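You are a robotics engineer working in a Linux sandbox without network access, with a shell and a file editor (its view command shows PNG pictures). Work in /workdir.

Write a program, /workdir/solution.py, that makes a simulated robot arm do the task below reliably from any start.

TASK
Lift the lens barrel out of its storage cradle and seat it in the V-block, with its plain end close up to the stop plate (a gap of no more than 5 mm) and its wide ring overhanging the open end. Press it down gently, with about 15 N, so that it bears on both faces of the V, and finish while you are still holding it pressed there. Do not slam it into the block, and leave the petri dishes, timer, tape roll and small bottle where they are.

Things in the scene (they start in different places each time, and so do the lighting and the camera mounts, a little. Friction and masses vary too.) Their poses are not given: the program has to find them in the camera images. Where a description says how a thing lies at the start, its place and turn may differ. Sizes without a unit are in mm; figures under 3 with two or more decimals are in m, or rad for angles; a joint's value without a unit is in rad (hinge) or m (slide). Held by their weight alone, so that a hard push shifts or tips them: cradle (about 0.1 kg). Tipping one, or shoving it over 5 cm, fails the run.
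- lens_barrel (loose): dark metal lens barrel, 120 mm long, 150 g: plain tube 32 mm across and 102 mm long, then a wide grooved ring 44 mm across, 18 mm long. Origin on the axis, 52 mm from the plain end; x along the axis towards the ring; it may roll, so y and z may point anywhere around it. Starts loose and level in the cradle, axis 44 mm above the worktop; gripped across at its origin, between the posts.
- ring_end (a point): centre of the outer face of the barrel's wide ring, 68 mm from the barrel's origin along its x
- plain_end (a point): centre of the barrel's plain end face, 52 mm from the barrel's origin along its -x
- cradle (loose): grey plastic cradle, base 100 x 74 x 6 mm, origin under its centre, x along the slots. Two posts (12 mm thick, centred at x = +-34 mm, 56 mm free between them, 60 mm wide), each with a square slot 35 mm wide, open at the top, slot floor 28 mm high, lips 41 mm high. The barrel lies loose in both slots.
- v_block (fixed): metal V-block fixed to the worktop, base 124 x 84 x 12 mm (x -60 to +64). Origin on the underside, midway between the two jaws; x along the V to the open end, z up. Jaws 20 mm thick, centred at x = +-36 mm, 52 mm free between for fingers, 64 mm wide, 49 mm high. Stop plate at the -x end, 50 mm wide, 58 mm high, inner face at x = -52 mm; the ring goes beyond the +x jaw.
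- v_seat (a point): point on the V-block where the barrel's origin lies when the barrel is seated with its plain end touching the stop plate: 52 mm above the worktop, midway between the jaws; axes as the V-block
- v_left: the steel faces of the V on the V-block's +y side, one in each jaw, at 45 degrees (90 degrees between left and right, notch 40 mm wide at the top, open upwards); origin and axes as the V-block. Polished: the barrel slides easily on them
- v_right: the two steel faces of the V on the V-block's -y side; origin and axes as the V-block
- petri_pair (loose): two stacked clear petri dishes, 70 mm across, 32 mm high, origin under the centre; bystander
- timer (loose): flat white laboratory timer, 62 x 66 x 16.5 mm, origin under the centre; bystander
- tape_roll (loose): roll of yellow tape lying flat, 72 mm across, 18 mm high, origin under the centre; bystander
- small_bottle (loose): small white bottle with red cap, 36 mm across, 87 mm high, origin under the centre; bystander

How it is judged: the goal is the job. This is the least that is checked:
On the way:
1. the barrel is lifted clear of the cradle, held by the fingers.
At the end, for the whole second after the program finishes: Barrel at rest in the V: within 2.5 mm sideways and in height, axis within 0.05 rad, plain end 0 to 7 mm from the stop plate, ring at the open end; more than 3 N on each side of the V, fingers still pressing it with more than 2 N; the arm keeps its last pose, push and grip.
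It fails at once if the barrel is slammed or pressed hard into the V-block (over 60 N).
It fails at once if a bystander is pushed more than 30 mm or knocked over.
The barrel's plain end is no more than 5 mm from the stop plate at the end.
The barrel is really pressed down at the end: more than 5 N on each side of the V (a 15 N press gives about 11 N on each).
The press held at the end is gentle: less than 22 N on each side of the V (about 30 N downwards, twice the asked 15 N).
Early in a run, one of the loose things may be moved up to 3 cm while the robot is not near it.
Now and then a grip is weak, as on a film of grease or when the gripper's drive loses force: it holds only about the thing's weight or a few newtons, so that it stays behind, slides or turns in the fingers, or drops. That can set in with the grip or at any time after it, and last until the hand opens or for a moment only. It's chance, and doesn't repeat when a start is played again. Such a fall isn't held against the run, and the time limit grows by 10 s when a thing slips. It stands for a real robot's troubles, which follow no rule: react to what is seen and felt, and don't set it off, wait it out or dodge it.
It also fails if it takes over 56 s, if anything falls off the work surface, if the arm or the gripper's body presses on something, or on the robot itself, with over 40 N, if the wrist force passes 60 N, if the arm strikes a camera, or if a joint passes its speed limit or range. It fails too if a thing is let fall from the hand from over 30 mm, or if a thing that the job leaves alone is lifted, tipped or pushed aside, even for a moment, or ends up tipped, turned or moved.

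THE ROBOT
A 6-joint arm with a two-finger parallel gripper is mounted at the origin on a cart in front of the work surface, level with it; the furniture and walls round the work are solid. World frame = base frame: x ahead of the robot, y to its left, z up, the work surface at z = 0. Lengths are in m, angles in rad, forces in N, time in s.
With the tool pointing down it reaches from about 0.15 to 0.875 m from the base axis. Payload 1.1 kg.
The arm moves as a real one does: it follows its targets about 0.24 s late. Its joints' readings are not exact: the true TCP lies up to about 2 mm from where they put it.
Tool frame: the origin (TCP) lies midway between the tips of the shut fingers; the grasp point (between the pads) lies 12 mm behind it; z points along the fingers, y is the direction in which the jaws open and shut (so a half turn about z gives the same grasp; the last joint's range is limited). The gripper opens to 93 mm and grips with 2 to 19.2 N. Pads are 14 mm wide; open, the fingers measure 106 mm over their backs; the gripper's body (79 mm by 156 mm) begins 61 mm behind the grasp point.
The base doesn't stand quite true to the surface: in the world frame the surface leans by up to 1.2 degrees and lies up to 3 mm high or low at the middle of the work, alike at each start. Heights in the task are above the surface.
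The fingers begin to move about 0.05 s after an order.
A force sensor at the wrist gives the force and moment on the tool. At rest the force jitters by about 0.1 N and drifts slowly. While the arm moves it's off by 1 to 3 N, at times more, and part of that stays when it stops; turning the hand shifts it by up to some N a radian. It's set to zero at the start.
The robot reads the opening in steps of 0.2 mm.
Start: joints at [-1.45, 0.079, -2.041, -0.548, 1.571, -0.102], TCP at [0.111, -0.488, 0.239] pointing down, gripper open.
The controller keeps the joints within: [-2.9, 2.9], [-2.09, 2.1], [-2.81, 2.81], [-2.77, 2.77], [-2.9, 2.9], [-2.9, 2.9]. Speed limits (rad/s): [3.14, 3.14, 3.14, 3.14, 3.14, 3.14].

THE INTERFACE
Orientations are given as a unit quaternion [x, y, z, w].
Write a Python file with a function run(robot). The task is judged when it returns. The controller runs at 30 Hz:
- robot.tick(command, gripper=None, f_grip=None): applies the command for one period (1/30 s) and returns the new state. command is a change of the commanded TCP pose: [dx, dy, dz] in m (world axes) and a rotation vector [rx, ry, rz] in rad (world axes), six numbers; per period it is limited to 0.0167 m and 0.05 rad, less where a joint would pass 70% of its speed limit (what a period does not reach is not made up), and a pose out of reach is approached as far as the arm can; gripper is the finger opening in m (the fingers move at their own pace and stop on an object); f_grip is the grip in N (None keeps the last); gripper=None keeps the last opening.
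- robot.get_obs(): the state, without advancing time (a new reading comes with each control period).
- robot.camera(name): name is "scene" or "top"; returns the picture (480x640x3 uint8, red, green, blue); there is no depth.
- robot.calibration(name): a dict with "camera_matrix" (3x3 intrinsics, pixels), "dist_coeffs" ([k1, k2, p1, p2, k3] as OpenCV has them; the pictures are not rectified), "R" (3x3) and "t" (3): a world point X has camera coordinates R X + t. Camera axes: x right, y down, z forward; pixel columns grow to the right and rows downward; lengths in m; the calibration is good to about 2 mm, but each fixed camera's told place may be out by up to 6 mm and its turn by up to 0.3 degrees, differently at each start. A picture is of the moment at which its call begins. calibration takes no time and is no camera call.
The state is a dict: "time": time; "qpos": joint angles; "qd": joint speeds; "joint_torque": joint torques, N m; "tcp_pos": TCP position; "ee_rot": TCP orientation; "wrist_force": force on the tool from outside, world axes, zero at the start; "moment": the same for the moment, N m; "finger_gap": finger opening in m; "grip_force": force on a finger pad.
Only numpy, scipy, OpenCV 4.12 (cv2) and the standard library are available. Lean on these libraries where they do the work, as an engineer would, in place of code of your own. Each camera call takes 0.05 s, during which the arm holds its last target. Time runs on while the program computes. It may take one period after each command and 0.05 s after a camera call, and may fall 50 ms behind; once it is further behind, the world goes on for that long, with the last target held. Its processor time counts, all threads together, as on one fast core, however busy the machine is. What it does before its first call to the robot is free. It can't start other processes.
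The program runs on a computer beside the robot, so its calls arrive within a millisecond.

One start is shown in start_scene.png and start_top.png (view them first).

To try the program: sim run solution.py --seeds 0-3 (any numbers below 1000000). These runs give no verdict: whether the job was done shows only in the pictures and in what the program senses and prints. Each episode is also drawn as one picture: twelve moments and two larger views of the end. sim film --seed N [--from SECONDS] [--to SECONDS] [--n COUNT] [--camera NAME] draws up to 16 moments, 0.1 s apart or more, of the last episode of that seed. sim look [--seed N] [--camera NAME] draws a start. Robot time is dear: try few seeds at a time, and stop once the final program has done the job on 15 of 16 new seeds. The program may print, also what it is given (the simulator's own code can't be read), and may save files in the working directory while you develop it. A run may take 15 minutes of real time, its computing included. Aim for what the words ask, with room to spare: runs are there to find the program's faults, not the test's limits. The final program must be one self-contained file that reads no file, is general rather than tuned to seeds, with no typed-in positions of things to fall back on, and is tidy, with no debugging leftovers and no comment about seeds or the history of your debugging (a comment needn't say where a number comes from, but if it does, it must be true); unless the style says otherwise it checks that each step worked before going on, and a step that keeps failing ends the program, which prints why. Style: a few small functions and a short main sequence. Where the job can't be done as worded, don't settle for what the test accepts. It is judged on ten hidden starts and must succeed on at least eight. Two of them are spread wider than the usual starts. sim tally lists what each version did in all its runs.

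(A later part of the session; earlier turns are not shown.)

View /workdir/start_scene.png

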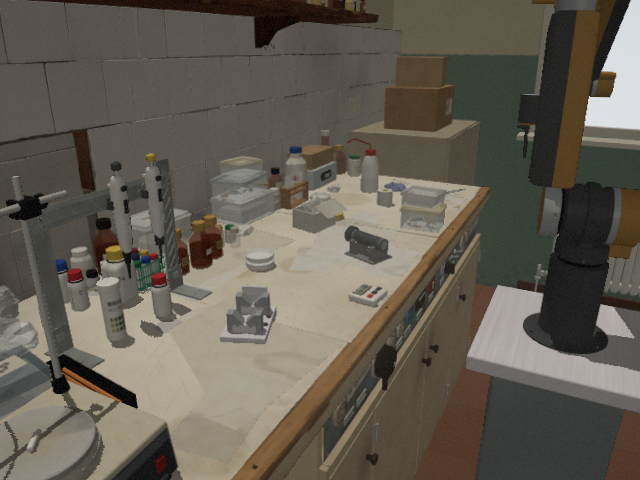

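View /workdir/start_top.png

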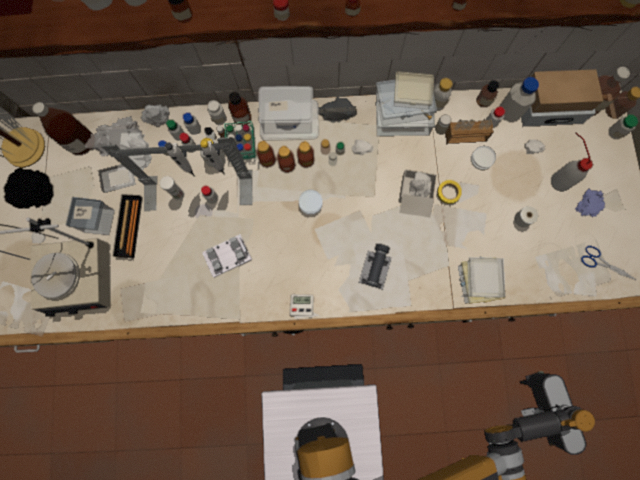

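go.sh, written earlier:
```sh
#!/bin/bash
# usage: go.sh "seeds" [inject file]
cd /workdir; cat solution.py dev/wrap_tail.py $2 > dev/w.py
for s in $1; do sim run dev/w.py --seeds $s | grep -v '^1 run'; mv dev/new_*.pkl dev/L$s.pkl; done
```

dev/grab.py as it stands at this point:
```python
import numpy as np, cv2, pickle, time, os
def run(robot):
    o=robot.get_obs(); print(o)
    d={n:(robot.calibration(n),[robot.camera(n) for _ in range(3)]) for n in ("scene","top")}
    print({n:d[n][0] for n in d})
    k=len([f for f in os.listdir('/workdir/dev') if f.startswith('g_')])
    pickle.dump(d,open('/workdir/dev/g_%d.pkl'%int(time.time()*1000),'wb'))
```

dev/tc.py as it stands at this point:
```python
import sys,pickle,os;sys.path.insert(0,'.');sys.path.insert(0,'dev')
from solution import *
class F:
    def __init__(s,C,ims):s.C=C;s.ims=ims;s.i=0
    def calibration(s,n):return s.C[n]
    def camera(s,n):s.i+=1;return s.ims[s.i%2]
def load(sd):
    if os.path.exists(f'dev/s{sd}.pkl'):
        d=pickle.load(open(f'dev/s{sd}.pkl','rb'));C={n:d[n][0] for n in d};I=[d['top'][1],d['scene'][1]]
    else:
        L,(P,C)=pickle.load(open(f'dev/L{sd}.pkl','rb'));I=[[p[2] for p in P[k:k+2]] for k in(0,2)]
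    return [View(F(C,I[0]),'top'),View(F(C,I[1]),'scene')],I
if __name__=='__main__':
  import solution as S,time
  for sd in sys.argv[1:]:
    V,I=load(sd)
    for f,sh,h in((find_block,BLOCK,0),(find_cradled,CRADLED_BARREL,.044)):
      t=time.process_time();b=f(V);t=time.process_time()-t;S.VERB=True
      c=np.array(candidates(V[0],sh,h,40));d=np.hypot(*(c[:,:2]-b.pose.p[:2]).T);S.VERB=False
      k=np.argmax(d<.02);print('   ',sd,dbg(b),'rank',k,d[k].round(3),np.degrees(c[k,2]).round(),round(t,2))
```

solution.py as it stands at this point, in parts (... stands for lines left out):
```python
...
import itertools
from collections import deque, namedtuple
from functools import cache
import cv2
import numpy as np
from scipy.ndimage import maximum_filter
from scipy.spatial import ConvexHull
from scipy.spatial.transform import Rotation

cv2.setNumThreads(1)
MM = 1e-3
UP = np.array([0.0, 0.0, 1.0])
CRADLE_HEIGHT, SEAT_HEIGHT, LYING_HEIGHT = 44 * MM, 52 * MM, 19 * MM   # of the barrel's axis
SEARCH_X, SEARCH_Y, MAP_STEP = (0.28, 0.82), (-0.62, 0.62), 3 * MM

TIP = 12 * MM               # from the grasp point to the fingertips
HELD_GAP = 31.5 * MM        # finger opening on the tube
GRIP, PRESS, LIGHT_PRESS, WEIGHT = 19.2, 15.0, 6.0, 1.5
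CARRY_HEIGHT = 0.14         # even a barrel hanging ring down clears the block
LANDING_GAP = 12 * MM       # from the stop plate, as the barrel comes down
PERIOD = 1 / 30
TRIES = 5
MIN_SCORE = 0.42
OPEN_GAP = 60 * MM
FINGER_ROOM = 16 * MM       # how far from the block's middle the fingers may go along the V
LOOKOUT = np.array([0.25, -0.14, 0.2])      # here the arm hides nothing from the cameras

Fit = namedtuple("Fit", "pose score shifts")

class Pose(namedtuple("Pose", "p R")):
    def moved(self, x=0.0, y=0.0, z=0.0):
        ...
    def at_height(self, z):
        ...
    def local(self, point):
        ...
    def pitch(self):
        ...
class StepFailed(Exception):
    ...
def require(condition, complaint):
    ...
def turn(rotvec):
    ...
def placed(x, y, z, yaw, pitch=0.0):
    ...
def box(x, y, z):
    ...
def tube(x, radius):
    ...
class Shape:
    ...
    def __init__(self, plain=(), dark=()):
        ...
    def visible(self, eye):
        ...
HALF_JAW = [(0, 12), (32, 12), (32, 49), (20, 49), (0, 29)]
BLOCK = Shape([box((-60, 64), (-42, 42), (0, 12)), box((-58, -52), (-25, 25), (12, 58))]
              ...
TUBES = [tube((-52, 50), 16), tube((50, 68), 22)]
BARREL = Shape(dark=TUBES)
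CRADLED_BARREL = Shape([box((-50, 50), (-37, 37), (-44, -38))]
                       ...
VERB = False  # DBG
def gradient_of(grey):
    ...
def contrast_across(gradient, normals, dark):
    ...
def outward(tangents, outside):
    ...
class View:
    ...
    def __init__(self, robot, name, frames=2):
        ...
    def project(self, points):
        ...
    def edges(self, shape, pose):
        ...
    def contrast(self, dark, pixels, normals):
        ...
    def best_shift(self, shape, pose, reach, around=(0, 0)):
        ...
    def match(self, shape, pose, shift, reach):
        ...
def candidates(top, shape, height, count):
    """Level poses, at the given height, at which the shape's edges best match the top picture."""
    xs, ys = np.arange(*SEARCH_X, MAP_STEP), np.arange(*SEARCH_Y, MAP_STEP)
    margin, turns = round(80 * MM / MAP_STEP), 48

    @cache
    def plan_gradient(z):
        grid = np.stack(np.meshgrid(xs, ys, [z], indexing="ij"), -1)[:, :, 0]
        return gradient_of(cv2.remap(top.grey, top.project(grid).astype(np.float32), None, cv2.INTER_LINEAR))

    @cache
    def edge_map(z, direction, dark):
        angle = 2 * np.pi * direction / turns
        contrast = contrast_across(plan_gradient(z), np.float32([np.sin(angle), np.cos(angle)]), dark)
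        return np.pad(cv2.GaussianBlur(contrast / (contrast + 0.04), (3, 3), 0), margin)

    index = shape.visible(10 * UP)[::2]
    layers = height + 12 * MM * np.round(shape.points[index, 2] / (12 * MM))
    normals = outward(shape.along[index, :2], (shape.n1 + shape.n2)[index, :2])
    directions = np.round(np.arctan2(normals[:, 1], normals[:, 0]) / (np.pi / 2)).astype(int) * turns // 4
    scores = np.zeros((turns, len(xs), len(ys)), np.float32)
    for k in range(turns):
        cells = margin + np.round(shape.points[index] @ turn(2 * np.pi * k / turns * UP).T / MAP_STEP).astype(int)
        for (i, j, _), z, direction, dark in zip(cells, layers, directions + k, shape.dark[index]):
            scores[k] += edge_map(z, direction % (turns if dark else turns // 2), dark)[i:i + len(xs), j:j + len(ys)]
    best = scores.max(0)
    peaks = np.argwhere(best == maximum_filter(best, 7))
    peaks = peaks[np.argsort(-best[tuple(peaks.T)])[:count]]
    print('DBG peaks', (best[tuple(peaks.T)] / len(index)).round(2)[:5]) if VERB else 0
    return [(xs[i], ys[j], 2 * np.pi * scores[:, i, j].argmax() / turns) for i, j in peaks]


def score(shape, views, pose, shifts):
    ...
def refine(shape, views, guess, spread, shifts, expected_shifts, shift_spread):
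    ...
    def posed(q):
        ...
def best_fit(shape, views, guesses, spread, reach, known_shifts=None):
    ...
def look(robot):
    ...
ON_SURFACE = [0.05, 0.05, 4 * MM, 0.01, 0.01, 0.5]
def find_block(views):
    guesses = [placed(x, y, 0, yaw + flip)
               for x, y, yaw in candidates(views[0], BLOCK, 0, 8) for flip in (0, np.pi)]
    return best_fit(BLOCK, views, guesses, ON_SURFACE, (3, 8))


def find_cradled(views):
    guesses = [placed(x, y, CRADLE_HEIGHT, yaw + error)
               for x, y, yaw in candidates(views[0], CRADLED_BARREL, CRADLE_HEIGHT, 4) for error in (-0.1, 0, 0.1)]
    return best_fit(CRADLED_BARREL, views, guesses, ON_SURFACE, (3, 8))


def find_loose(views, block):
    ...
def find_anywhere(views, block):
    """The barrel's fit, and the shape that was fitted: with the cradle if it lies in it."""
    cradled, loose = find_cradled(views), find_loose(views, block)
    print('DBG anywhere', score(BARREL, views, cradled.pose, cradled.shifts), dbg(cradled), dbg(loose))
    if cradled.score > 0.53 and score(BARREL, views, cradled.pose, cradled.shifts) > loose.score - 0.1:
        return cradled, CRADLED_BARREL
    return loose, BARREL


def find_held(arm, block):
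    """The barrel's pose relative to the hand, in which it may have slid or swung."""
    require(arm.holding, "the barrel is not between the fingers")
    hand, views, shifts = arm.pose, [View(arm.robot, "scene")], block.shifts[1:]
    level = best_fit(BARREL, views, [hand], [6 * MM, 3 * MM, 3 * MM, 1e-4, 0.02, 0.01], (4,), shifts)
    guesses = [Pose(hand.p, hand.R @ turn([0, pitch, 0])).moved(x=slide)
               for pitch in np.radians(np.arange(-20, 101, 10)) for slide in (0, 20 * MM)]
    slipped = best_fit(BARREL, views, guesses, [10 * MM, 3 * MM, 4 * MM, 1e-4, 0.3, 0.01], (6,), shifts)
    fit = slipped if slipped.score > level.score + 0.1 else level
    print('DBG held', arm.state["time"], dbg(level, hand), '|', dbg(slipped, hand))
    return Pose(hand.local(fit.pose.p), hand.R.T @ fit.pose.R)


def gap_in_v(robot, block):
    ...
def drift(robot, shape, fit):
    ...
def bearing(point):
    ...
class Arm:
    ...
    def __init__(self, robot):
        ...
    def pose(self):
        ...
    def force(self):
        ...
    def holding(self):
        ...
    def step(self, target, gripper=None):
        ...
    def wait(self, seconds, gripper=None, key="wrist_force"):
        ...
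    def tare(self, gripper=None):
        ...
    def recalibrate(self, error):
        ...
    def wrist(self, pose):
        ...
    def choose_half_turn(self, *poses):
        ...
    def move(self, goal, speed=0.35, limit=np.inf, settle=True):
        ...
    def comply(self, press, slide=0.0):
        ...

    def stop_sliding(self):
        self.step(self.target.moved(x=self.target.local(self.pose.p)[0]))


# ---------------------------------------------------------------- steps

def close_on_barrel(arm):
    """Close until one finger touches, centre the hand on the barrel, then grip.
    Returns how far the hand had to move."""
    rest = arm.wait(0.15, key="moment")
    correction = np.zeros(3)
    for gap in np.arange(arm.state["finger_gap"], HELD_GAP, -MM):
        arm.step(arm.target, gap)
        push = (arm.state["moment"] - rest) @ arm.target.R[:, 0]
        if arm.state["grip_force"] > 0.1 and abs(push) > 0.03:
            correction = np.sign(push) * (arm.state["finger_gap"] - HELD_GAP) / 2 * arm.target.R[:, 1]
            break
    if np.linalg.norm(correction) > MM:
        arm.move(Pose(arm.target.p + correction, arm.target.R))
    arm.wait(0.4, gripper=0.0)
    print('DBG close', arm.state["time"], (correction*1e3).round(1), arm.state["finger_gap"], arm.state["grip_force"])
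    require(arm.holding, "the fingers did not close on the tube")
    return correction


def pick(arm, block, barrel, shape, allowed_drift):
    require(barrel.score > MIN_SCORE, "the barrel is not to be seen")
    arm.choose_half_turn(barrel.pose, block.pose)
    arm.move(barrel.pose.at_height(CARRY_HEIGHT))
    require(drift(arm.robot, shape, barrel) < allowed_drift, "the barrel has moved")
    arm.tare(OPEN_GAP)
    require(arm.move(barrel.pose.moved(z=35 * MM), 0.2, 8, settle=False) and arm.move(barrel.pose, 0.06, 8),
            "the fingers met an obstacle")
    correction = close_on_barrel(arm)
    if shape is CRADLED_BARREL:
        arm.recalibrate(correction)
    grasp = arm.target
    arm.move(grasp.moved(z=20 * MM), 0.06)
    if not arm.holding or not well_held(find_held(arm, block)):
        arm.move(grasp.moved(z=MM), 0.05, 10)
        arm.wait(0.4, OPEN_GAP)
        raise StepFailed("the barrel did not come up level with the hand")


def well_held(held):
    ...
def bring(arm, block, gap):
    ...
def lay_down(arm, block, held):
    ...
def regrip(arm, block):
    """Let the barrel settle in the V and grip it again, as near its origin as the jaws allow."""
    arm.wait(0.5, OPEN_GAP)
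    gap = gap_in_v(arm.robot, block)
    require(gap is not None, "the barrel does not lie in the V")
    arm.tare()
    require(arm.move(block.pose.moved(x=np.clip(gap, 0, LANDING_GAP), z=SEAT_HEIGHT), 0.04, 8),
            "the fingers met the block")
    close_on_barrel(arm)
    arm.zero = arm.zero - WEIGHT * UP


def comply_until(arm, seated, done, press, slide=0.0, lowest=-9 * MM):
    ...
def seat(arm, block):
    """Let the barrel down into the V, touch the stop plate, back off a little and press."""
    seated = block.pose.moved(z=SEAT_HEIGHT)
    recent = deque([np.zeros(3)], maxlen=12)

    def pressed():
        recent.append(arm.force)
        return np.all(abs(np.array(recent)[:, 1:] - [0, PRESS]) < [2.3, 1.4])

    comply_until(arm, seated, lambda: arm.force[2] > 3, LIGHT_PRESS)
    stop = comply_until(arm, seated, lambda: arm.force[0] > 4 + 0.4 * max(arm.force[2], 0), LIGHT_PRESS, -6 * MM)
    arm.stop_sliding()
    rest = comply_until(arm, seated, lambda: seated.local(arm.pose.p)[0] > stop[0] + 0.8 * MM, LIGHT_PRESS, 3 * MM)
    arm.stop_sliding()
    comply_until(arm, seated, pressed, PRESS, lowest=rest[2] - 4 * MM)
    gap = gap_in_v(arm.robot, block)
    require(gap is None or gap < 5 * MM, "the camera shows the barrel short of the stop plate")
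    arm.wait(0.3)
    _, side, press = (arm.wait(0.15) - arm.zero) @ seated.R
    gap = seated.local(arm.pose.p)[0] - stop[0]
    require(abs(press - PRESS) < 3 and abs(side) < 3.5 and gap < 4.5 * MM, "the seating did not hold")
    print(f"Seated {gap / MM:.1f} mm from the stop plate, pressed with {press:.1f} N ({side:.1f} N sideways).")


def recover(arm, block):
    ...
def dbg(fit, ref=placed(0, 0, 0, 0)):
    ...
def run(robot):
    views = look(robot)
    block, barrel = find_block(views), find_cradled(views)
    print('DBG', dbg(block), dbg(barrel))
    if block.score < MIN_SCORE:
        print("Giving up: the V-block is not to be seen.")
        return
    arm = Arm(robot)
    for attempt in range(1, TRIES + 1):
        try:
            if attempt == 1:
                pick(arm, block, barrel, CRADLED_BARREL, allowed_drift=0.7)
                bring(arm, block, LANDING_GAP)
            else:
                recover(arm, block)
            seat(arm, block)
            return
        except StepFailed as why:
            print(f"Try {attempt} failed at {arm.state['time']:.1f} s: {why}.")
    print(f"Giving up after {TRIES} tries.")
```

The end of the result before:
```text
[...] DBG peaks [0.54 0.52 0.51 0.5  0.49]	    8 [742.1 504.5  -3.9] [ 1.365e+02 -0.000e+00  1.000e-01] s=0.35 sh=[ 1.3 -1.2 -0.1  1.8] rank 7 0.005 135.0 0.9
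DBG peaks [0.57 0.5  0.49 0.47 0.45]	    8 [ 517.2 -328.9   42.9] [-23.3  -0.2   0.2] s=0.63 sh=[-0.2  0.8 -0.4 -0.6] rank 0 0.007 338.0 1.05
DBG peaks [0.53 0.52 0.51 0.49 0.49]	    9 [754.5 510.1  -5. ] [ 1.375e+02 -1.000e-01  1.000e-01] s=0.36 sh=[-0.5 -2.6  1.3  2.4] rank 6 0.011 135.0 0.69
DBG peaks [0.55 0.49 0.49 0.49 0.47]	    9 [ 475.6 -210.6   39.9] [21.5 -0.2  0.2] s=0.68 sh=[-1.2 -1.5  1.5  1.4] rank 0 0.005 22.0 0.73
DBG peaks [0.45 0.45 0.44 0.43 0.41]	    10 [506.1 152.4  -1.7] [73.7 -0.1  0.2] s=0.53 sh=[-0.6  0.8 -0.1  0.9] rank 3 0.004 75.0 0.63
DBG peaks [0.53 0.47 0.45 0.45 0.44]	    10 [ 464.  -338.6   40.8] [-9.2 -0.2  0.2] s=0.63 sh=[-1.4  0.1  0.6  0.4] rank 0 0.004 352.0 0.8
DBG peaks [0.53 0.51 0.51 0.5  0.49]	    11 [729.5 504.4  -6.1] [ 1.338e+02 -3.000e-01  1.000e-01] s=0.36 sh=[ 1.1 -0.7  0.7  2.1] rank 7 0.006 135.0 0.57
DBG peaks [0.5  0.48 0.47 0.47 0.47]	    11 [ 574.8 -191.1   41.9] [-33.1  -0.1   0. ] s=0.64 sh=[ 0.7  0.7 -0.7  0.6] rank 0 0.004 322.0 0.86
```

```bash
cd /workdir; python3 - <<'E'
s=open('solution.py').read()
s=s.replace('''        return np.pad(cv2.GaussianBlur(contrast / (contrast + 0.04), (3, 3), 0), margin)''','''        strength = contrast / (contrast + 0.04)
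        return np.pad(cv2.GaussianBlur(strength, (3, 3), 0) - cv2.blur(strength, (15, 15)), margin)''')
s=s.replace("shape.visible(10 * UP)[::2]","shape.visible(10 * UP)")
open('solution.py','w').write(s)
E
OMP_NUM_THREADS=1 python3 dev/tc.py 0 1 2 3 4 5 6 7 8 9 10 11 | paste - -
```

```text
DBG peaks [0.17 0.12 0.12 0.11 0.11]	    0 [534.  274.9  -3.7] [67.4  0.2  0.1] s=0.56 sh=[-1.6 -1.5  1.6  1.4] rank 0 0.006 68.0 0.91
DBG peaks [0.27 0.21 0.19 0.18 0.15]	    0 [ 604.2 -177.9   39. ] [ 5.1 -0.1  0.2] s=0.64 sh=[-1.7 -1.4  1.7  1.5] rank 0 0.006 7.0 1.15
DBG peaks [0.2  0.13 0.13 0.12 0.12]	    1 [414.  267.1  -1. ] [110.8  -0.6   0.3] s=0.59 sh=[-0.1  1.5 -0.6  1.3] rank 0 0.005 112.0 0.65
DBG peaks [0.25 0.19 0.19 0.18 0.18]	    1 [ 567.5 -199.3   39. ] [20.  -0.2  0.2] s=0.68 sh=[-0.9  1.  -0.7  0.8] rank 0 0.003 22.0 0.84
DBG peaks [0.16 0.13 0.12 0.12 0.11]	    2 [508.7 213.7  -5.6] [70.9 -0.1  0. ] s=0.52 sh=[-0.4 -1.1  0.4  2.9] rank 0 0.005 68.0 0.98
DBG peaks [0.26 0.2  0.19 0.17 0.17]	    2 [ 617.  -162.8   37.2] [-21.9  -0.1   0.2] s=0.65 sh=[-0.3 -1.   0.9  3. ] rank 0 0.002 338.0 1.02
DBG peaks [0.21 0.13 0.13 0.12 0.12]	    3 [600.1  86.3  -1.2] [ 1.102e+02 -1.000e-01  1.000e-01] s=0.61 sh=[ 0.9  1.3 -1.   1.2] rank 0 0.003 112.0 0.88
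DBG peaks [0.32 0.22 0.19 0.18 0.18]	    3 [ 510.7 -110.8   41.7] [10.7  0.1 -0.2] s=0.67 sh=[-0.3  1.1 -0.9  0.1] rank 0 0.003 7.0 1.26
DBG peaks [0.18 0.15 0.14 0.14 0.13]	    4 [432.7 194.3  -1.5] [93.6 -0.2  0.2] s=0.59 sh=[-0.9  2.3 -1.1  0.6] rank 0 0.007 90.0 1.01
DBG peaks [0.28 0.2  0.19 0.19 0.18]	    4 [ 470.3 -225.6   41.6] [17.6  0.1  0.2] s=0.66 sh=[-1.1  2.2 -1.  -0.8] rank 0 0.009 15.0 1.24
DBG peaks [0.17 0.13 0.12 0.12 0.12]	    5 [632.3 193.   -3.1] [79.7  0.1  0.2] s=0.60 sh=[-0.6  2.5 -1.4  0.8] rank 0 0.011 82.0 0.88
DBG peaks [0.26 0.21 0.19 0.18 0.18]	    5 [ 462.8 -301.    42.5] [-39.8  -0.1   0. ] s=0.66 sh=[-0.2  1.7 -1.  -0.3] rank 0 0.01 322.0 1.22
DBG peaks [0.15 0.13 0.13 0.12 0.12]	    6 [480.7 286.4  -1.8] [84.3 -0.   0.1] s=0.54 sh=[-0.3  2.  -0.8  0.4] rank 0 0.006 82.0 0.91
DBG peaks [0.25 0.21 0.19 0.18 0.17]	    6 [ 563.6 -202.7   42.9] [14.1  0.   0.1] s=0.64 sh=[-0.3  1.1 -1.   0.1] rank 0 0.005 15.0 0.77
DBG peaks [0.17 0.13 0.12 0.12 0.12]	    7 [416.6 327.1  -4.5] [77.  -0.   0.2] s=0.62 sh=[-0.9 -0.3  0.5  1.8] rank 0 0.002 75.0 0.9
DBG peaks [0.27 0.2  0.18 0.18 0.18]	    7 [ 546.6 -254.3   40.1] [6.5 0.  0.1] s=0.63 sh=[-0.8 -1.2  1.3  1.5] rank 0 0.005 7.0 1.37
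DBG peaks [0.19 0.13 0.11 0.11 0.11]	    8 [506.2 306.5  -2.3] [ 1.031e+02 -1.000e-01  0.000e+00] s=0.57 sh=[-0.8  1.8 -0.7  0.4] rank 0 0.008 105.0 0.82
DBG peaks [0.28 0.2  0.18 0.18 0.17]	    8 [ 517.2 -328.9   42.9] [-23.3  -0.2   0.2] s=0.63 sh=[-0.2  0.8 -0.4 -0.6] rank 0 0.007 338.0 1.11
DBG peaks [0.18 0.13 0.13 0.13 0.11]	    9 [627.3  85.4  -3.3] [102.6  -0.2   0.2] s=0.57 sh=[-0.8 -1.1  1.   2.2] rank 0 0.003 278.0 0.78
DBG peaks [0.26 0.19 0.18 0.18 0.18]	    9 [ 475.6 -210.5   39.9] [21.5 -0.2  0.2] s=0.68 sh=[-1.2 -1.5  1.5  1.4] rank 0 0.007 22.0 1.0
DBG peaks [0.18 0.12 0.11 0.11 0.11]	    10 [506.2 152.4  -1.7] [73.7 -0.1  0.2] s=0.53 sh=[-0.6  0.8 -0.1  0.9] rank 0 0.002 75.0 0.76
DBG peaks [0.27 0.2  0.19 0.18 0.17]	    10 [ 464.  -338.6   40.8] [-9.2 -0.2  0.2] s=0.63 sh=[-1.4  0.1  0.6  0.4] rank 0 0.004 352.0 1.15
DBG peaks [0.14 0.14 0.14 0.14 0.13]	    11 [ 5.248e+02  1.414e+02 -2.000e-01] [68.2 -0.2  0. ] s=0.46 sh=[ 1.   1.3 -1.2  0.2] rank 0 0.005 68.0 0.9
DBG peaks [0.22 0.2  0.17 0.17 0.17]	    11 [ 575.  -191.3   41.9] [-33.1  -0.1   0. ] s=0.64 sh=[ 0.6  0.7 -0.7  0.6] rank 0 0.005 330.0 1.27
```

```bash
cd /workdir; sed -i 's/BLOCK, 0, 8)/BLOCK, 0, 16)/' solution.py
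cat > dev/grab.py <<'E'
import pickle, time
def run(robot):
    d={n:(robot.calibration(n),[robot.camera(n) for _ in range(2)]) for n in ("top","scene")}
    pickle.dump(d,open('/workdir/dev/g_%d.pkl'%int(time.time()*1000),'wb'))
E
for s in $(seq 100 123); do sim run dev/grab.py --seeds $s >/dev/null; mv dev/g_*.pkl dev/s$s.pkl; done
OMP_NUM_THREADS=1 python3 dev/tc.py $(seq 100 123) | paste - - | cut -c10-
cat > dev/tl.py <<'E'
import sys;sys.path.insert(0,'dev')
from tc import *
for sd in (8,9):
    L,(P,C)=pickle.load(open(f'dev/L{sd}.pkl','rb'));b=find_block(load(sd)[0])
    k=[i for i,p in enumerate(P) if p[0]=='top'][2]
    find_anywhere([View(F(C,[p[2] for p in P[j:j+2]]),n) for j,n in((k,'top'),(k+2,'scene'))],b)
for sd in (1,2,11,100,101):
    V=load(sd)[0];print(find_anywhere(V,find_block(V))[1] is CRADLED_BARREL)
E
python3 dev/tl.py
```

```text
 [0.19 0.14 0.12 0.12 0.12]	    100 [ 6.063e+02  1.238e+02 -5.000e-01] [96.8  0.   0.5] s=0.63 sh=[ 1.1  1.8 -1.   1. ] rank 0 0.008 278.0 0.85
 [0.27 0.2  0.2  0.17 0.17]	    100 [ 424.6 -224.8   42. ] [ 6.6 -0.   0.1] s=0.67 sh=[-1.2  0.8 -0.2 -0.5] rank 0 0.004 7.0 0.83
 [0.15 0.12 0.12 0.11 0.11]	    101 [561.4  96.7  -3.5] [94.5  0.2  0.3] s=0.58 sh=[ 0.7  2.3 -1.7  1.4] rank 0 0.006 98.0 0.65
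 [0.29 0.2  0.19 0.19 0.17]	    101 [ 474.3 -184.4   41.8] [-7.7  0.1 -0.2] s=0.68 sh=[ 0.2  1.2 -1.1  0.6] rank 0 0.002 352.0 0.75
 [0.16 0.14 0.13 0.12 0.12]	    102 [571.6 161.1  -3.2] [80.3 -0.1  0.3] s=0.55 sh=[-1.5 -0.9  1.1  2.3] rank 0 0.005 82.0 0.66
 [0.26 0.2  0.19 0.19 0.18]	    102 [ 493.8 -319.2   42.4] [-16.7   0.1   0.3] s=0.65 sh=[-0.1 -1.6  1.5  2.4] rank 0 0.005 345.0 0.88
 [0.16 0.13 0.12 0.12 0.12]	    103 [417.  100.2   0.5] [106.4  -0.4   0.3] s=0.54 sh=[-2.2 -1.   1.4  0.8] rank 0 0.01 285.0 1.02
 [0.26 0.19 0.19 0.18 0.18]	    103 [ 558.4 -142.    41.6] [ 4.7 -0.1  0.2] s=0.69 sh=[-3.4 -0.3  1.6 -0.4] rank 0 0.011 7.0 0.99
 [0.18 0.12 0.12 0.12 0.12]	    104 [494.  204.1  -2.2] [72.4  0.   0.2] s=0.58 sh=[-0.6  2.8 -1.5  0.5] rank 0 0.01 75.0 0.93
 [0.25 0.2  0.18 0.18 0.18]	    104 [ 553.5 -205.8   40.7] [-1.8 -0.1 -0.3] s=0.65 sh=[-1.2  1.4 -0.5 -0.5] rank 0 0.007 0.0 0.96
 [0.16 0.13 0.13 0.13 0.11]	    105 [ 5.048e+02  2.930e+02 -1.000e-01] [90.4  0.2  0.1] s=0.61 sh=[-3.8 -0.6  1.4 -0.1] rank 0 0.014 90.0 1.02
 [0.28 0.19 0.18 0.18 0.15]	    105 [ 514.8 -215.2   43.4] [11.7 -0.1  0.2] s=0.67 sh=[-2.8 -0.2  1.1 -1.8] rank 0 0.009 7.0 1.1
 [0.15 0.12 0.11 0.11 0.1 ]	    106 [516.2 168.   -1. ] [88.1  0.1 -0. ] s=0.56 sh=[ 0.1  2.2 -1.4  0.7] rank 0 0.005 270.0 0.71
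 [0.25 0.2  0.19 0.17 0.17]	    106 [ 528.6 -149.9   39.3] [12.1 -0.2  0.2] s=0.69 sh=[-1.9  2.  -1.  -0.4] rank 0 0.011 7.0 0.76
 [0.14 0.13 0.12 0.12 0.12]	    107 [601.3 255.6  -4.2] [69.   0.1  0. ] s=0.57 sh=[ 0.2  1.5 -1.   1.4] rank 1 0.007 68.0 0.58
 [0.25 0.19 0.19 0.18 0.18]	    107 [ 489.9 -297.8   40.8] [-26.   -0.1   0.2] s=0.67 sh=[-0.1  0.8 -0.6  0.7] rank 0 0.006 338.0 0.68
 [0.18 0.14 0.12 0.12 0.12]	    108 [462.  157.8  -1.9] [83.   0.3  0. ] s=0.54 sh=[-0.1 -0.7  0.5  1.1] rank 0 0.002 82.0 0.59
 [0.26 0.22 0.2  0.19 0.18]	    108 [ 405.3 -331.5   44.2] [ 3.6 -0.1  0.4] s=0.67 sh=[-0.4 -1.2  1.1  0.4] rank 0 0.004 0.0 0.74
 [0.17 0.14 0.13 0.13 0.13]	    109 [430.5 354.1  -6.8] [81.9  0.2 -0. ] s=0.59 sh=[ 2.5  2.  -1.1  2. ] rank 0 0.01 82.0 0.62
 [0.3  0.2  0.19 0.18 0.17]	    109 [ 507.5 -316.4   38.3] [-5.1 -0.1  0.1] s=0.68 sh=[-0.3  1.4 -1.   2.1] rank 0 0.006 352.0 0.8
 [0.16 0.14 0.13 0.13 0.13]	    110 [435.4 237.1  -3. ] [78.  -0.2  0.1] s=0.49 sh=[-0.4  2.1 -1.4  1.1] rank 0 0.008 75.0 0.93
 [0.25 0.2  0.2  0.19 0.17]	    110 [ 533.5 -246.7   40.6] [24.4 -0.5  0.1] s=0.65 sh=[-0.   1.2 -1.1  0.4] rank 0 0.005 22.0 1.1
 [0.16 0.14 0.12 0.12 0.12]	    111 [563.6  94.3  -2.2] [96.9  0.1  0. ] s=0.50 sh=[ 0.5 -0.1 -0.3  1.3] rank 0 0.003 98.0 0.93
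 [0.26 0.2  0.2  0.17 0.17]	    111 [ 452.9 -297.5   40.5] [16.4 -0.3  0.3] s=0.68 sh=[-1.1  0.1  0.1  0.3] rank 0 0.005 15.0 1.22
 [0.17 0.12 0.12 0.12 0.12]	    112 [ 6.110e+02  3.595e+02 -5.000e-01] [67.7  0.1  0.2] s=0.55 sh=[-2.2  1.3 -0.2  0.1] rank 0 0.008 68.0 1.08
 [0.28 0.2  0.2  0.2  0.19]	    112 [ 572.1 -254.7   41.6] [ 9.7 -0.4  0.3] s=0.68 sh=[-1.9  0.8  0.  -1.4] rank 0 0.008 7.0 1.22
 [0.18 0.13 0.13 0.13 0.13]	    113 [569.3 288.   -3.8] [95.2  0.2 -0.1] s=0.60 sh=[-1.7 -0.6  0.8  1. ] rank 0 0.004 98.0 0.94
 [0.25 0.19 0.18 0.18 0.17]	    113 [ 550.4 -205.4   41.2] [ 3.9 -0.4  0.1] s=0.66 sh=[-2.  -0.2  0.6 -0.2] rank 0 0.005 7.0 1.17
 [0.16 0.13 0.13 0.13 0.12]	    114 [470.2 192.9  -2.9] [82.5  0.1  0.3] s=0.57 sh=[ 1.6  3.  -2.2  1.6] rank 0 0.011 262.0 0.94
 [0.27 0.2  0.2  0.18 0.18]	    114 [ 496.  -311.    42.9] [21.8  0.4  0.4] s=0.65 sh=[ 1.4  2.1 -2.3  1.9] rank 0 0.007 22.0 1.04
 [0.17 0.14 0.13 0.12 0.12]	    115 [ 4.929e+02  1.799e+02 -1.000e-01] [104.6  -0.3   0.4] s=0.56 sh=[-1.   2.  -0.8  0.4] rank 0 0.007 105.0 0.97
 [0.27 0.18 0.18 0.18 0.17]	    115 [ 517.3 -295.6   42.4] [-26.6  -0.2   0.1] s=0.64 sh=[-0.5  1.4 -0.8 -1.5] rank 0 0.007 330.0 1.22
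 [0.18 0.12 0.12 0.12 0.12]	    116 [542.4 236.3  -3.3] [110.3  -0.3   0.2] s=0.56 sh=[-1.3  0.7 -0.2  1.4] rank 0 0.005 112.0 0.84
 [0.26 0.19 0.19 0.18 0.17]	    116 [ 522.  -114.7   40.2] [23.2 -0.4 -0.1] s=0.65 sh=[-2.3  0.8 -0.2 -0. ] rank 0 0.008 22.0 1.18
 [0.12 0.12 0.12 0.12 0.12]	    117 [632.2 283.2  -2.9] [83.9 -0.2  0.2] s=0.51 sh=[-1.2 -0.9  0.9  2. ] rank 5 0.003 82.0 0.68
 [0.25 0.23 0.19 0.19 0.18]	    117 [ 402.6 -317.6   40.8] [ 3.3 -0.3  0.1] s=0.65 sh=[-1.6 -0.1  0.3  1. ] rank 0 0.007 0.0 0.72
 [0.19 0.12 0.11 0.11 0.11]	    118 [486.1 322.6  -5.7] [1.06e+02 0.00e+00 1.00e-01] s=0.58 sh=[-1.6 -0.   0.4  2. ] rank 0 0.003 105.0 0.63
 [0.31 0.2  0.18 0.17 0.17]	    118 [ 461.2 -205.7   40.5] [-17.5   0.2  -0.1] s=0.64 sh=[-1.   0.5  0.4  0.9] rank 0 0.003 345.0 0.81
 [0.17 0.13 0.13 0.11 0.11]	    119 [480.2 293.2  -1.2] [73.6  0.1  0.1] s=0.61 sh=[-3.3 -0.4  1.5  0.6] rank 0 0.011 75.0 0.61
 [0.28 0.18 0.17 0.16 0.16]	    119 [ 471.5 -312.3   42.4] [-32.9   0.    0.1] s=0.68 sh=[-1.5 -0.6  1.6 -0.3] rank 0 0.004 330.0 0.73
 [0.18 0.14 0.13 0.13 0.13]	    120 [532.9  96.7  -1.5] [97.  -0.   0.3] s=0.60 sh=[ 0.   1.8 -0.8  0.6] rank 0 0.004 98.0 0.61
 [0.26 0.22 0.2  0.19 0.18]	    120 [ 482.6 -328.4   45.5] [-35.9   0.1  -0.2] s=0.67 sh=[ 0.1  0.6 -0.3 -0.1] rank 0 0.002 322.0 0.72
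 [0.16 0.12 0.11 0.11 0.11]	    121 [616.2 304.1  -5.8] [93.3  0.2  0.1] s=0.52 sh=[ 1.1  1.  -0.7  2.1] rank 0 0.007 90.0 0.64
 [0.24 0.2  0.18 0.17 0.16]	    121 [ 535.7 -124.3   38.4] [ 1.1 -0.2  0.3] s=0.64 sh=[-0.7  0.9 -0.3  1.9] rank 0 0.007 0.0 0.73
 [0.17 0.12 0.11 0.11 0.11]	    122 [511.  201.2  -4.8] [76.1  0.3 -0.1] s=0.56 sh=[ 0.5  1.6 -1.1  2.4] rank 0 0.006 255.0 0.64
 [0.22 0.2  0.19 0.18 0.17]	    122 [ 517.1 -247.9   40.3] [-33.9   0.1   0. ] s=0.64 sh=[ 0.4  1.1 -0.6  2.2] rank 0 0.006 330.0 0.71
 [0.15 0.14 0.13 0.12 0.11]	    123 [611.7 252.   -0.9] [75.6 -0.1  0.1] s=0.54 sh=[-2.4 -1.2  1.4  0.7] rank 0 0.008 75.0 0.6
 [0.24 0.17 0.16 0.16 0.16]	    123 [ 574.6 -130.1   42.7] [-13.7   0.   -0.1] s=0.65 sh=[-1.2 -2.   2.2  0.4] rank 0 0.007 345.0 0.75
DBG anywhere 0.8166071001440475 [464.    1.2  33.1] [42.9 -0.7  0.4] s=0.44 sh=[ 1.5  1.  -1.4  4.8] [468.4  -5.2  18.3] [43.2 -2.   0. ] s=0.82 sh=[-0.7  2.  -0.8  0.3]
DBG anywhere 0.544061852618492 [614.  539.   43.3] [-8.6 -0.4  0.2] s=0.43 sh=[-3.3  0.6  0.6 -0.6] [607.2 243.6  15.6] [-51.   -2.3  -0.3] s=0.87 sh=[-1.1 -1.6  1.3  2.3]
DBG anywhere 0.7160944913465193 [ 567.5 -199.3   39. ] [20.  -0.2  0.2] s=0.68 sh=[-0.9  1.  -0.7  0.8] [661.7 525.6  34.3] [-6.1 -1.  -0. ] s=0.58 sh=[-0.1  1.4 -0.6  1.4]
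True
DBG anywhere 0.6928584933449556 [ 617.  -162.8   37.2] [-21.9  -0.1   0.2] s=0.65 sh=[-0.3 -1.   0.9  3. ] [ 614.3 -179.7   28.8] [-20.5  -0.8  -0. ] s=0.59 sh=[ 0.1 -0.1 -0.6  2.7]
True
DBG anywhere 0.6361871867774099 [ 575.  -191.3   41.9] [-33.1  -0.1   0. ] s=0.64 sh=[ 0.6  0.7 -0.7  0.6] [612.8 541.8  53.7] [ 1.759e+02 -1.800e+00 -1.000e-01] s=0.62 sh=[ 1.1  1.4 -1.3  0.1]
True
DBG anywhere 0.7060853279989854 [ 424.6 -224.8   42. ] [ 6.6 -0.   0.1] s=0.67 sh=[-1.2  0.8 -0.2 -0.5] [ 423.3 -218.4   49. ] [ 6.8 -0.3  0. ] s=0.70 sh=[ 0.8  1.2 -0.4  1. ]
True
DBG anywhere 0.7299543489440128 [ 474.3 -184.4   41.8] [-7.7  0.1 -0.2] s=0.68 sh=[ 0.2  1.2 -1.1  0.6] [622.8 550.3  30.5] [173.8   4.1   0. ] s=0.60 sh=[ 0.3  1.7 -1.3  1.5]
True
```

```bash
cd /workdir; python3 - <<'E'
s=open('solution.py').read()
s=s.replace("(-0.62, 0.62)","(-0.5, 0.5)").replace("ON_SURFACE, (3, 8))","ON_SURFACE, (3, 11))")
s=s.replace("MIN_SCORE = 0.42","BLOCK_SCORE, BARREL_SCORE = 0.40, 0.53      # least edge match that counts as seen")
s=s.replace("block.score < MIN_SCORE","block.score < BLOCK_SCORE").replace("cradled.score > 0.53","cradled.score > BARREL_SCORE").replace("MIN_SCORE","BARREL_SCORE")
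s=s.replace("stop[0] + 0.8 * MM","stop[0] + 1.4 * MM")
s='\n'.join(l for l in s.split('\n') if 'VERB' not in l)
open('solution.py','w').write(s)
E
cat > dev/inj_grip.py <<'E'
def _inject(s,names,g,f):
    m=s.mem
    if 'close_on_barrel' in names: m['on']=1
    if m.get('on') and not m.get('over'):
        if 'close_on_barrel' not in names and g is not None and g>.04: m['over']=1
        else: return g,2.0
    return g,f
E
dev/go.sh 11 dev/inj_stop.py; dev/go.sh 117 dev/inj_grip.py
```

```text
seed 11: ran (27.15 s, 0.85 s of it while the program computed)
  peaks (forces smoothed over 0.04 s; joint_speed as a share of its limit): {'wrist_N': 15.67, 'joint_speed': 0.29}
  printed:
    DBG [ 5.248e+02  1.414e+02 -2.000e-01] [68.2 -0.2  0. ] s=0.46 sh=[ 1.   1.3 -1.2  0.2] [ 575.  -191.3   41.9] [-33.1  -0.1   0. ] s=0.64 sh=[ 0.6  0.7 -0.7  0.6]
    DBG drift [0.01103337 0.04186042]
    DBG close 7.4833 [0. 0. 0.] 0.03149 19.190239012241364
    DBG held 8.3833 [ 0.4 -1.5 -0.2] [-0.3  0.7 -0. ] s=0.66 sh=[-1.1  0.2] | [ 0.3 -1.5 -0.2] [-0.4  1.1  0. ] s=0.66 sh=[-1.1  0.2]
    DBG held 11.3833 [ 2.2 -1.2 -3.1] [0.1 0.8 0. ] s=0.77 sh=[-1.2  0.2] | [ 1.9 -1.6 -3.4] [ 0.   0.9 -0. ] s=0.77 sh=[-1.2  0.2]
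    DBG held 12.6167 [ 2.  -0.2 -3.3] [0.1 0.8 0. ] s=0.73 sh=[-1.2  0.3] | [ 2.5  0.1 -3.3] [0.  1.1 0. ] s=0.73 sh=[-1.1  0.2]
    DBG comply 14.45 [-2.9 -0.5  8. ] [-0.2 -1.5  3.1]
    DBG comply 15.8833 [-8.4 -2.5  6.2] [ 5.9 -4.5  4.3]
    DBG comply 16.9167 [-7.  -3.4  5.4] [-0.2 -0.5  1. ]
    Try 1 failed at 18.3 s: the barrel slides in the fingers.
    DBG in v [-0.3 -0.6  0.6] [-0.  1. -0.] s=0.72 sh=[-1.3 -0.1]
    DBG in v [ 1.6 -0.4  0.2] [0.9 0.6 0. ] s=0.68 sh=[-1.3  0.1]
    DBG close 21.65 [ 9.7 -3.9 -0. ] 0.03149 19.19950783252716
    DBG comply 21.8167 [  1.5 -10.3   0.4] [-0.9  2.4  4.2]
    DBG comply 22.6167 [ -0.6 -10.3   0.5] [ 6.2 -1.2  0.9]
    DBG comply 23.8833 [  1.  -10.3   0.4] [-1.4 -1.8  4. ]
    DBG comply 25.3167 [  2.4 -10.3   0.3] [-3.   1.3 15. ]
    DBG in v [ 3.5 -0.2 -0. ] [ 0.9 -0.1 -0. ] s=0.67 sh=[-1.2  0.1]
    Seated 3.0 mm from the stop plate, pressed with 14.9 N (0.9 N sideways).
seed 11 drawn, picture: /workdir/pics/film_51_11.png
seed 117: ran (35.94 s, 2.71 s of it while the program computed)
  peaks (forces smoothed over 0.04 s; joint_speed as a share of its limit): {'wrist_N': 16.11, 'joint_speed': 0.35}
  printed:
    DBG [632.2 283.2  -2.9] [83.9 -0.2  0.2] s=0.51 sh=[-1.2 -0.9  0.9  2. ] [ 402.6 -317.6   40.8] [ 3.3 -0.3  0.1] s=0.65 sh=[-1.6 -0.1  0.3  1. ]
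    DBG drift [-0.04816621  0.00588656]
    DBG close 7.2833 [0. 0. 0.] 0.03196 1.9999001920223236
    DBG held 8.15 [-2.   1.2 -4.6] [0.1 0.6 0. ] s=0.25 sh=[0.9 2.2] | [ 0.5 -1.8 -0.2] [-0.1 22.8 -0. ] s=0.71 sh=[1. 2.]
    Try 1 failed at 9.6 s: the barrel did not come up level with the hand.
    DBG anywhere 0.7325832199732649 [ 400.8 -317.1   41.9] [3.7 0.2 0.5] s=0.65 sh=[-1.2 -0.5  0.5  1.3] [ 401.5 -317.4   43.8] [ 4.2 -0.3  0. ] s=0.75 sh=[-1.2 -0.5  0.6  1.9]
    DBG drift [-0.00491579 -0.00035878]
    DBG close 18.5083 [0. 0. 0.] 0.03149 19.194921255111694
    DBG held 19.375 [ 2.7 -1.2  0.7] [0.1 0.2 0. ] s=0.77 sh=[0.9 2. ] | [ 3.3 -1.5  0.7] [ 0.1  0.4 -0. ] s=0.77 sh=[1. 2.]
    DBG held 23.7083 [ 1.2  1.1 -2.6] [-0.1  0.2 -0. ] s=0.43 sh=[0.9 2.1] | [ 3.2  1.8 -2.6] [-0.1  0.  -0. ] s=0.44 sh=[1.  2.1]
    DBG held 24.975 [-0.2 -1.3 -3.3] [0.2 0.4 0. ] s=0.72 sh=[0.8 2.1] | [-1.  -2.1 -4. ] [ 0.1  0.4 -0. ] s=0.72 sh=[0.8 2.1]
    DBG comply 27.575 [11.8 -0.8  2.7] [-0.3 -2.5  3.4]
    DBG comply 30.8417 [-4.9 -4.3 -0.5] [4.6 1.5 1.5]
    DBG comply 32.175 [-3.5 -4.  -0.6] [-0.8 -2.8  2.1]
    DBG comply 34.1083 [-2.3 -4.2 -0.8] [-1.9 -0.4 13.8]
    DBG in v [ 2.2 -0.2 -0.2] [0.1 0.6 0. ] s=0.66 sh=[0.8 2.1]
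    Seated 2.6 mm from the stop plate, pressed with 13.8 N (-0.3 N sideways).
seed 117 drawn, picture: /workdir/pics/film_52_117.png
```

```bash
cd /workdir; python3 - <<'E'
s=open('solution.py').read()
s=s.replace("lambda: arm.force[2] > 3, LIGHT_PRESS)","lambda: arm.force[2] > max(4, 3 * abs(arm.force[1])), CENTRING_PRESS)")
s=s.replace("GRIP, PRESS, LIGHT_PRESS, WEIGHT = 19.2, 15.0, 6.0, 1.5","GRIP, WEIGHT = 19.2, 1.5\nPRESS, CENTRING_PRESS, SLIDING_PRESS = 15.0, 9.0, 6.0").replace("LIGHT_PRESS","SLIDING_PRESS")
s=s.replace("lowest=rest[2] - 4 * MM","lowest=rest[2] - 5 * MM")
s=s.replace("slipped.score > level.score + 0.1","slipped.score > max(level.score + 0.1, BARREL_SCORE)")
s=s.replace('''    require(arm.move(block.pose.moved(x=np.clip(gap, 0, LANDING_GAP), z=SEAT_HEIGHT), 0.04, 8),
            "the fingers met the block")''','''    grasp = block.pose.moved(np.clip(gap, 0, LANDING_GAP), block.pose.local(arm.pose.p)[1], SEAT_HEIGHT)
    require(arm.move(grasp, 0.04, 8), "the fingers met the block")''')
open('solution.py','w').write(s)
E
sed -i 's/-3\*MM/3*MM/' dev/inj_stop.py; dev/go.sh 5 dev/inj_stop.py; dev/go.sh 11
```

```text
seed 5: ran (32.81 s, 1.07 s of it while the program computed)
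  peaks (forces smoothed over 0.04 s; joint_speed as a share of its limit): {'wrist_N': 12.78, 'joint_speed': 0.22}
  printed:
    DBG [632.3 193.   -3.1] [79.7  0.1  0.2] s=0.60 sh=[-0.6  2.5 -1.4  0.9] [ 463.5 -301.8   42.4] [-39.8  -0.    0.1] s=0.66 sh=[-0.4  1.9 -1.  -0.3]
    DBG drift [0.17449216 0.1560098 ]
    DBG close 7.075 [0. 0. 0.] 0.03149 19.18362468481064
    DBG held 7.9417 [ 3.4 -1.4  1.2] [-0.2  0.6 -0. ] s=0.70 sh=[-1.3  0.8] | [ 8.8 -3.8 -0.5] [-0.2  1.2 -0. ] s=0.71 sh=[-1.2  0.8]
    DBG held 11.6083 [ 2.9 -1.6  2.2] [0.1 1.2 0. ] s=0.60 sh=[-1.5  0.8] | [ 3.4 -0.8  3. ] [-0.1  2.3 -0. ] s=0.60 sh=[-1.4  0.8]
    DBG held 12.875 [-6.9 -2.6  1.9] [0.3 0.1 0. ] s=0.65 sh=[-1.5  0.8] | [-7.4 -2.6  1.6] [0.3 0.3 0. ] s=0.66 sh=[-1.5  0.8]
    Try 1 failed at 14.4 s: the barrel met an obstacle above the V.
    DBG in v [-3.4 -0.1  0.1] [0.5 3.1 0. ] s=0.29 sh=[-1.4  0.8]
    DBG held 15.7083 [-5.9 -1.4  1.9] [0.8 3.5 0. ] s=0.57 sh=[-1.4  0.7] | [-6.7 -1.9  2.8] [0.3 6.  0. ] s=0.55 sh=[-1.5  0.8]
    DBG held 16.975 [-7.3 -2.   1.7] [0.7 3.3 0. ] s=0.65 sh=[-1.5  0.7] | [-8.9 -3.3  1.2] [0.3 4.9 0. ] s=0.67 sh=[-1.5  0.8]
    DBG comply 22.3083 [15.8  3.9  0.4] [-0.7  2.1  7.1]
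    DBG comply 24.1083 [7.9 4.1 0.3] [ 5.2 -5.2  3. ]
    DBG comply 25.475 [9.5 4.1 0.3] [-0.2 -1.8  1.5]
    DBG comply 30.975 [10.8  4.   0.1] [-0.6  1.6 14.1]
    DBG in v [ 1.3 -0.2 -0.1] [1.  0.1 0. ] s=0.66 sh=[-1.5  0.9]
    Seated 2.8 mm from the stop plate, pressed with 14.2 N (1.3 N sideways).
seed 5 drawn, picture: /workdir/pics/film_53_5.png
seed 11: ran (35.0 s, 0.7 s of it while the program computed)
  peaks (forces smoothed over 0.04 s; joint_speed as a share of its limit): {'wrist_N': 14.12, 'joint_speed': 0.29}
  printed:
    DBG [ 5.248e+02  1.414e+02 -2.000e-01] [68.2 -0.2  0. ] s=0.46 sh=[ 1.   1.3 -1.2  0.2] [ 575.  -191.3   41.9] [-33.1  -0.1   0. ] s=0.64 sh=[ 0.6  0.7 -0.7  0.6]
    DBG drift [0.02194287 0.03828903]
    DBG close 7.3333 [0. 0. 0.] 0.03149 19.190232753753662
    DBG held 8.2333 [ 0.4 -1.5 -0.2] [-0.3  0.7 -0. ] s=0.66 sh=[-1.1  0.2] | [ 0.2 -1.5 -0.2] [-0.4  1.1  0. ] s=0.66 sh=[-1.1  0.2]
    DBG held 11.2333 [ 2.5 -1.1 -3.1] [0.1 0.8 0. ] s=0.78 sh=[-1.2  0.3] | [ 3.1 -0.5 -2.9] [ 0.   0.8 -0. ] s=0.78 sh=[-1.2  0.2]
    DBG held 12.4667 [ 2.4 -0.2 -3.5] [0.1 1.  0. ] s=0.74 sh=[-1.2  0.3] | [ 2.1 -0.7 -3.9] [-0.   1.2 -0. ] s=0.74 sh=[-1.2  0.2]
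    Try 1 failed at 20.6 s: the barrel does not settle in the V.
    DBG in v [20.5 -0.2 -0. ] [-0.2  0.8 -0. ] s=0.70 sh=[-1.2  0.1]
    DBG in v [20.7 -0.3  0. ] [-0.1  0.8 -0. ] s=0.67 sh=[-1.2  0.1]
    DBG close 23.7667 [0. 0. 0.] 0.03149 19.197178781032562
    DBG comply 24.9333 [ 12.2 -10.2   0.2] [-1.   1.7  6. ]
    DBG comply 28.6 [ -8.4 -10.    0.5] [ 4.5 -1.8  0.1]
    DBG comply 29.8667 [ -6.8 -10.1   0.4] [-0.2 -1.2  1. ]
    DBG comply 33.1667 [ -5.6 -10.1   0.2] [-2.3  1.4 14.5]
    DBG in v [ 3.1 -0.3  0.1] [0.4 0.3 0. ] s=0.68 sh=[-1.2  0.1]
    Seated 2.8 mm from the stop plate, pressed with 14.4 N (1.3 N sideways).
seed 11 drawn, picture: /workdir/pics/film_54_11.png
```

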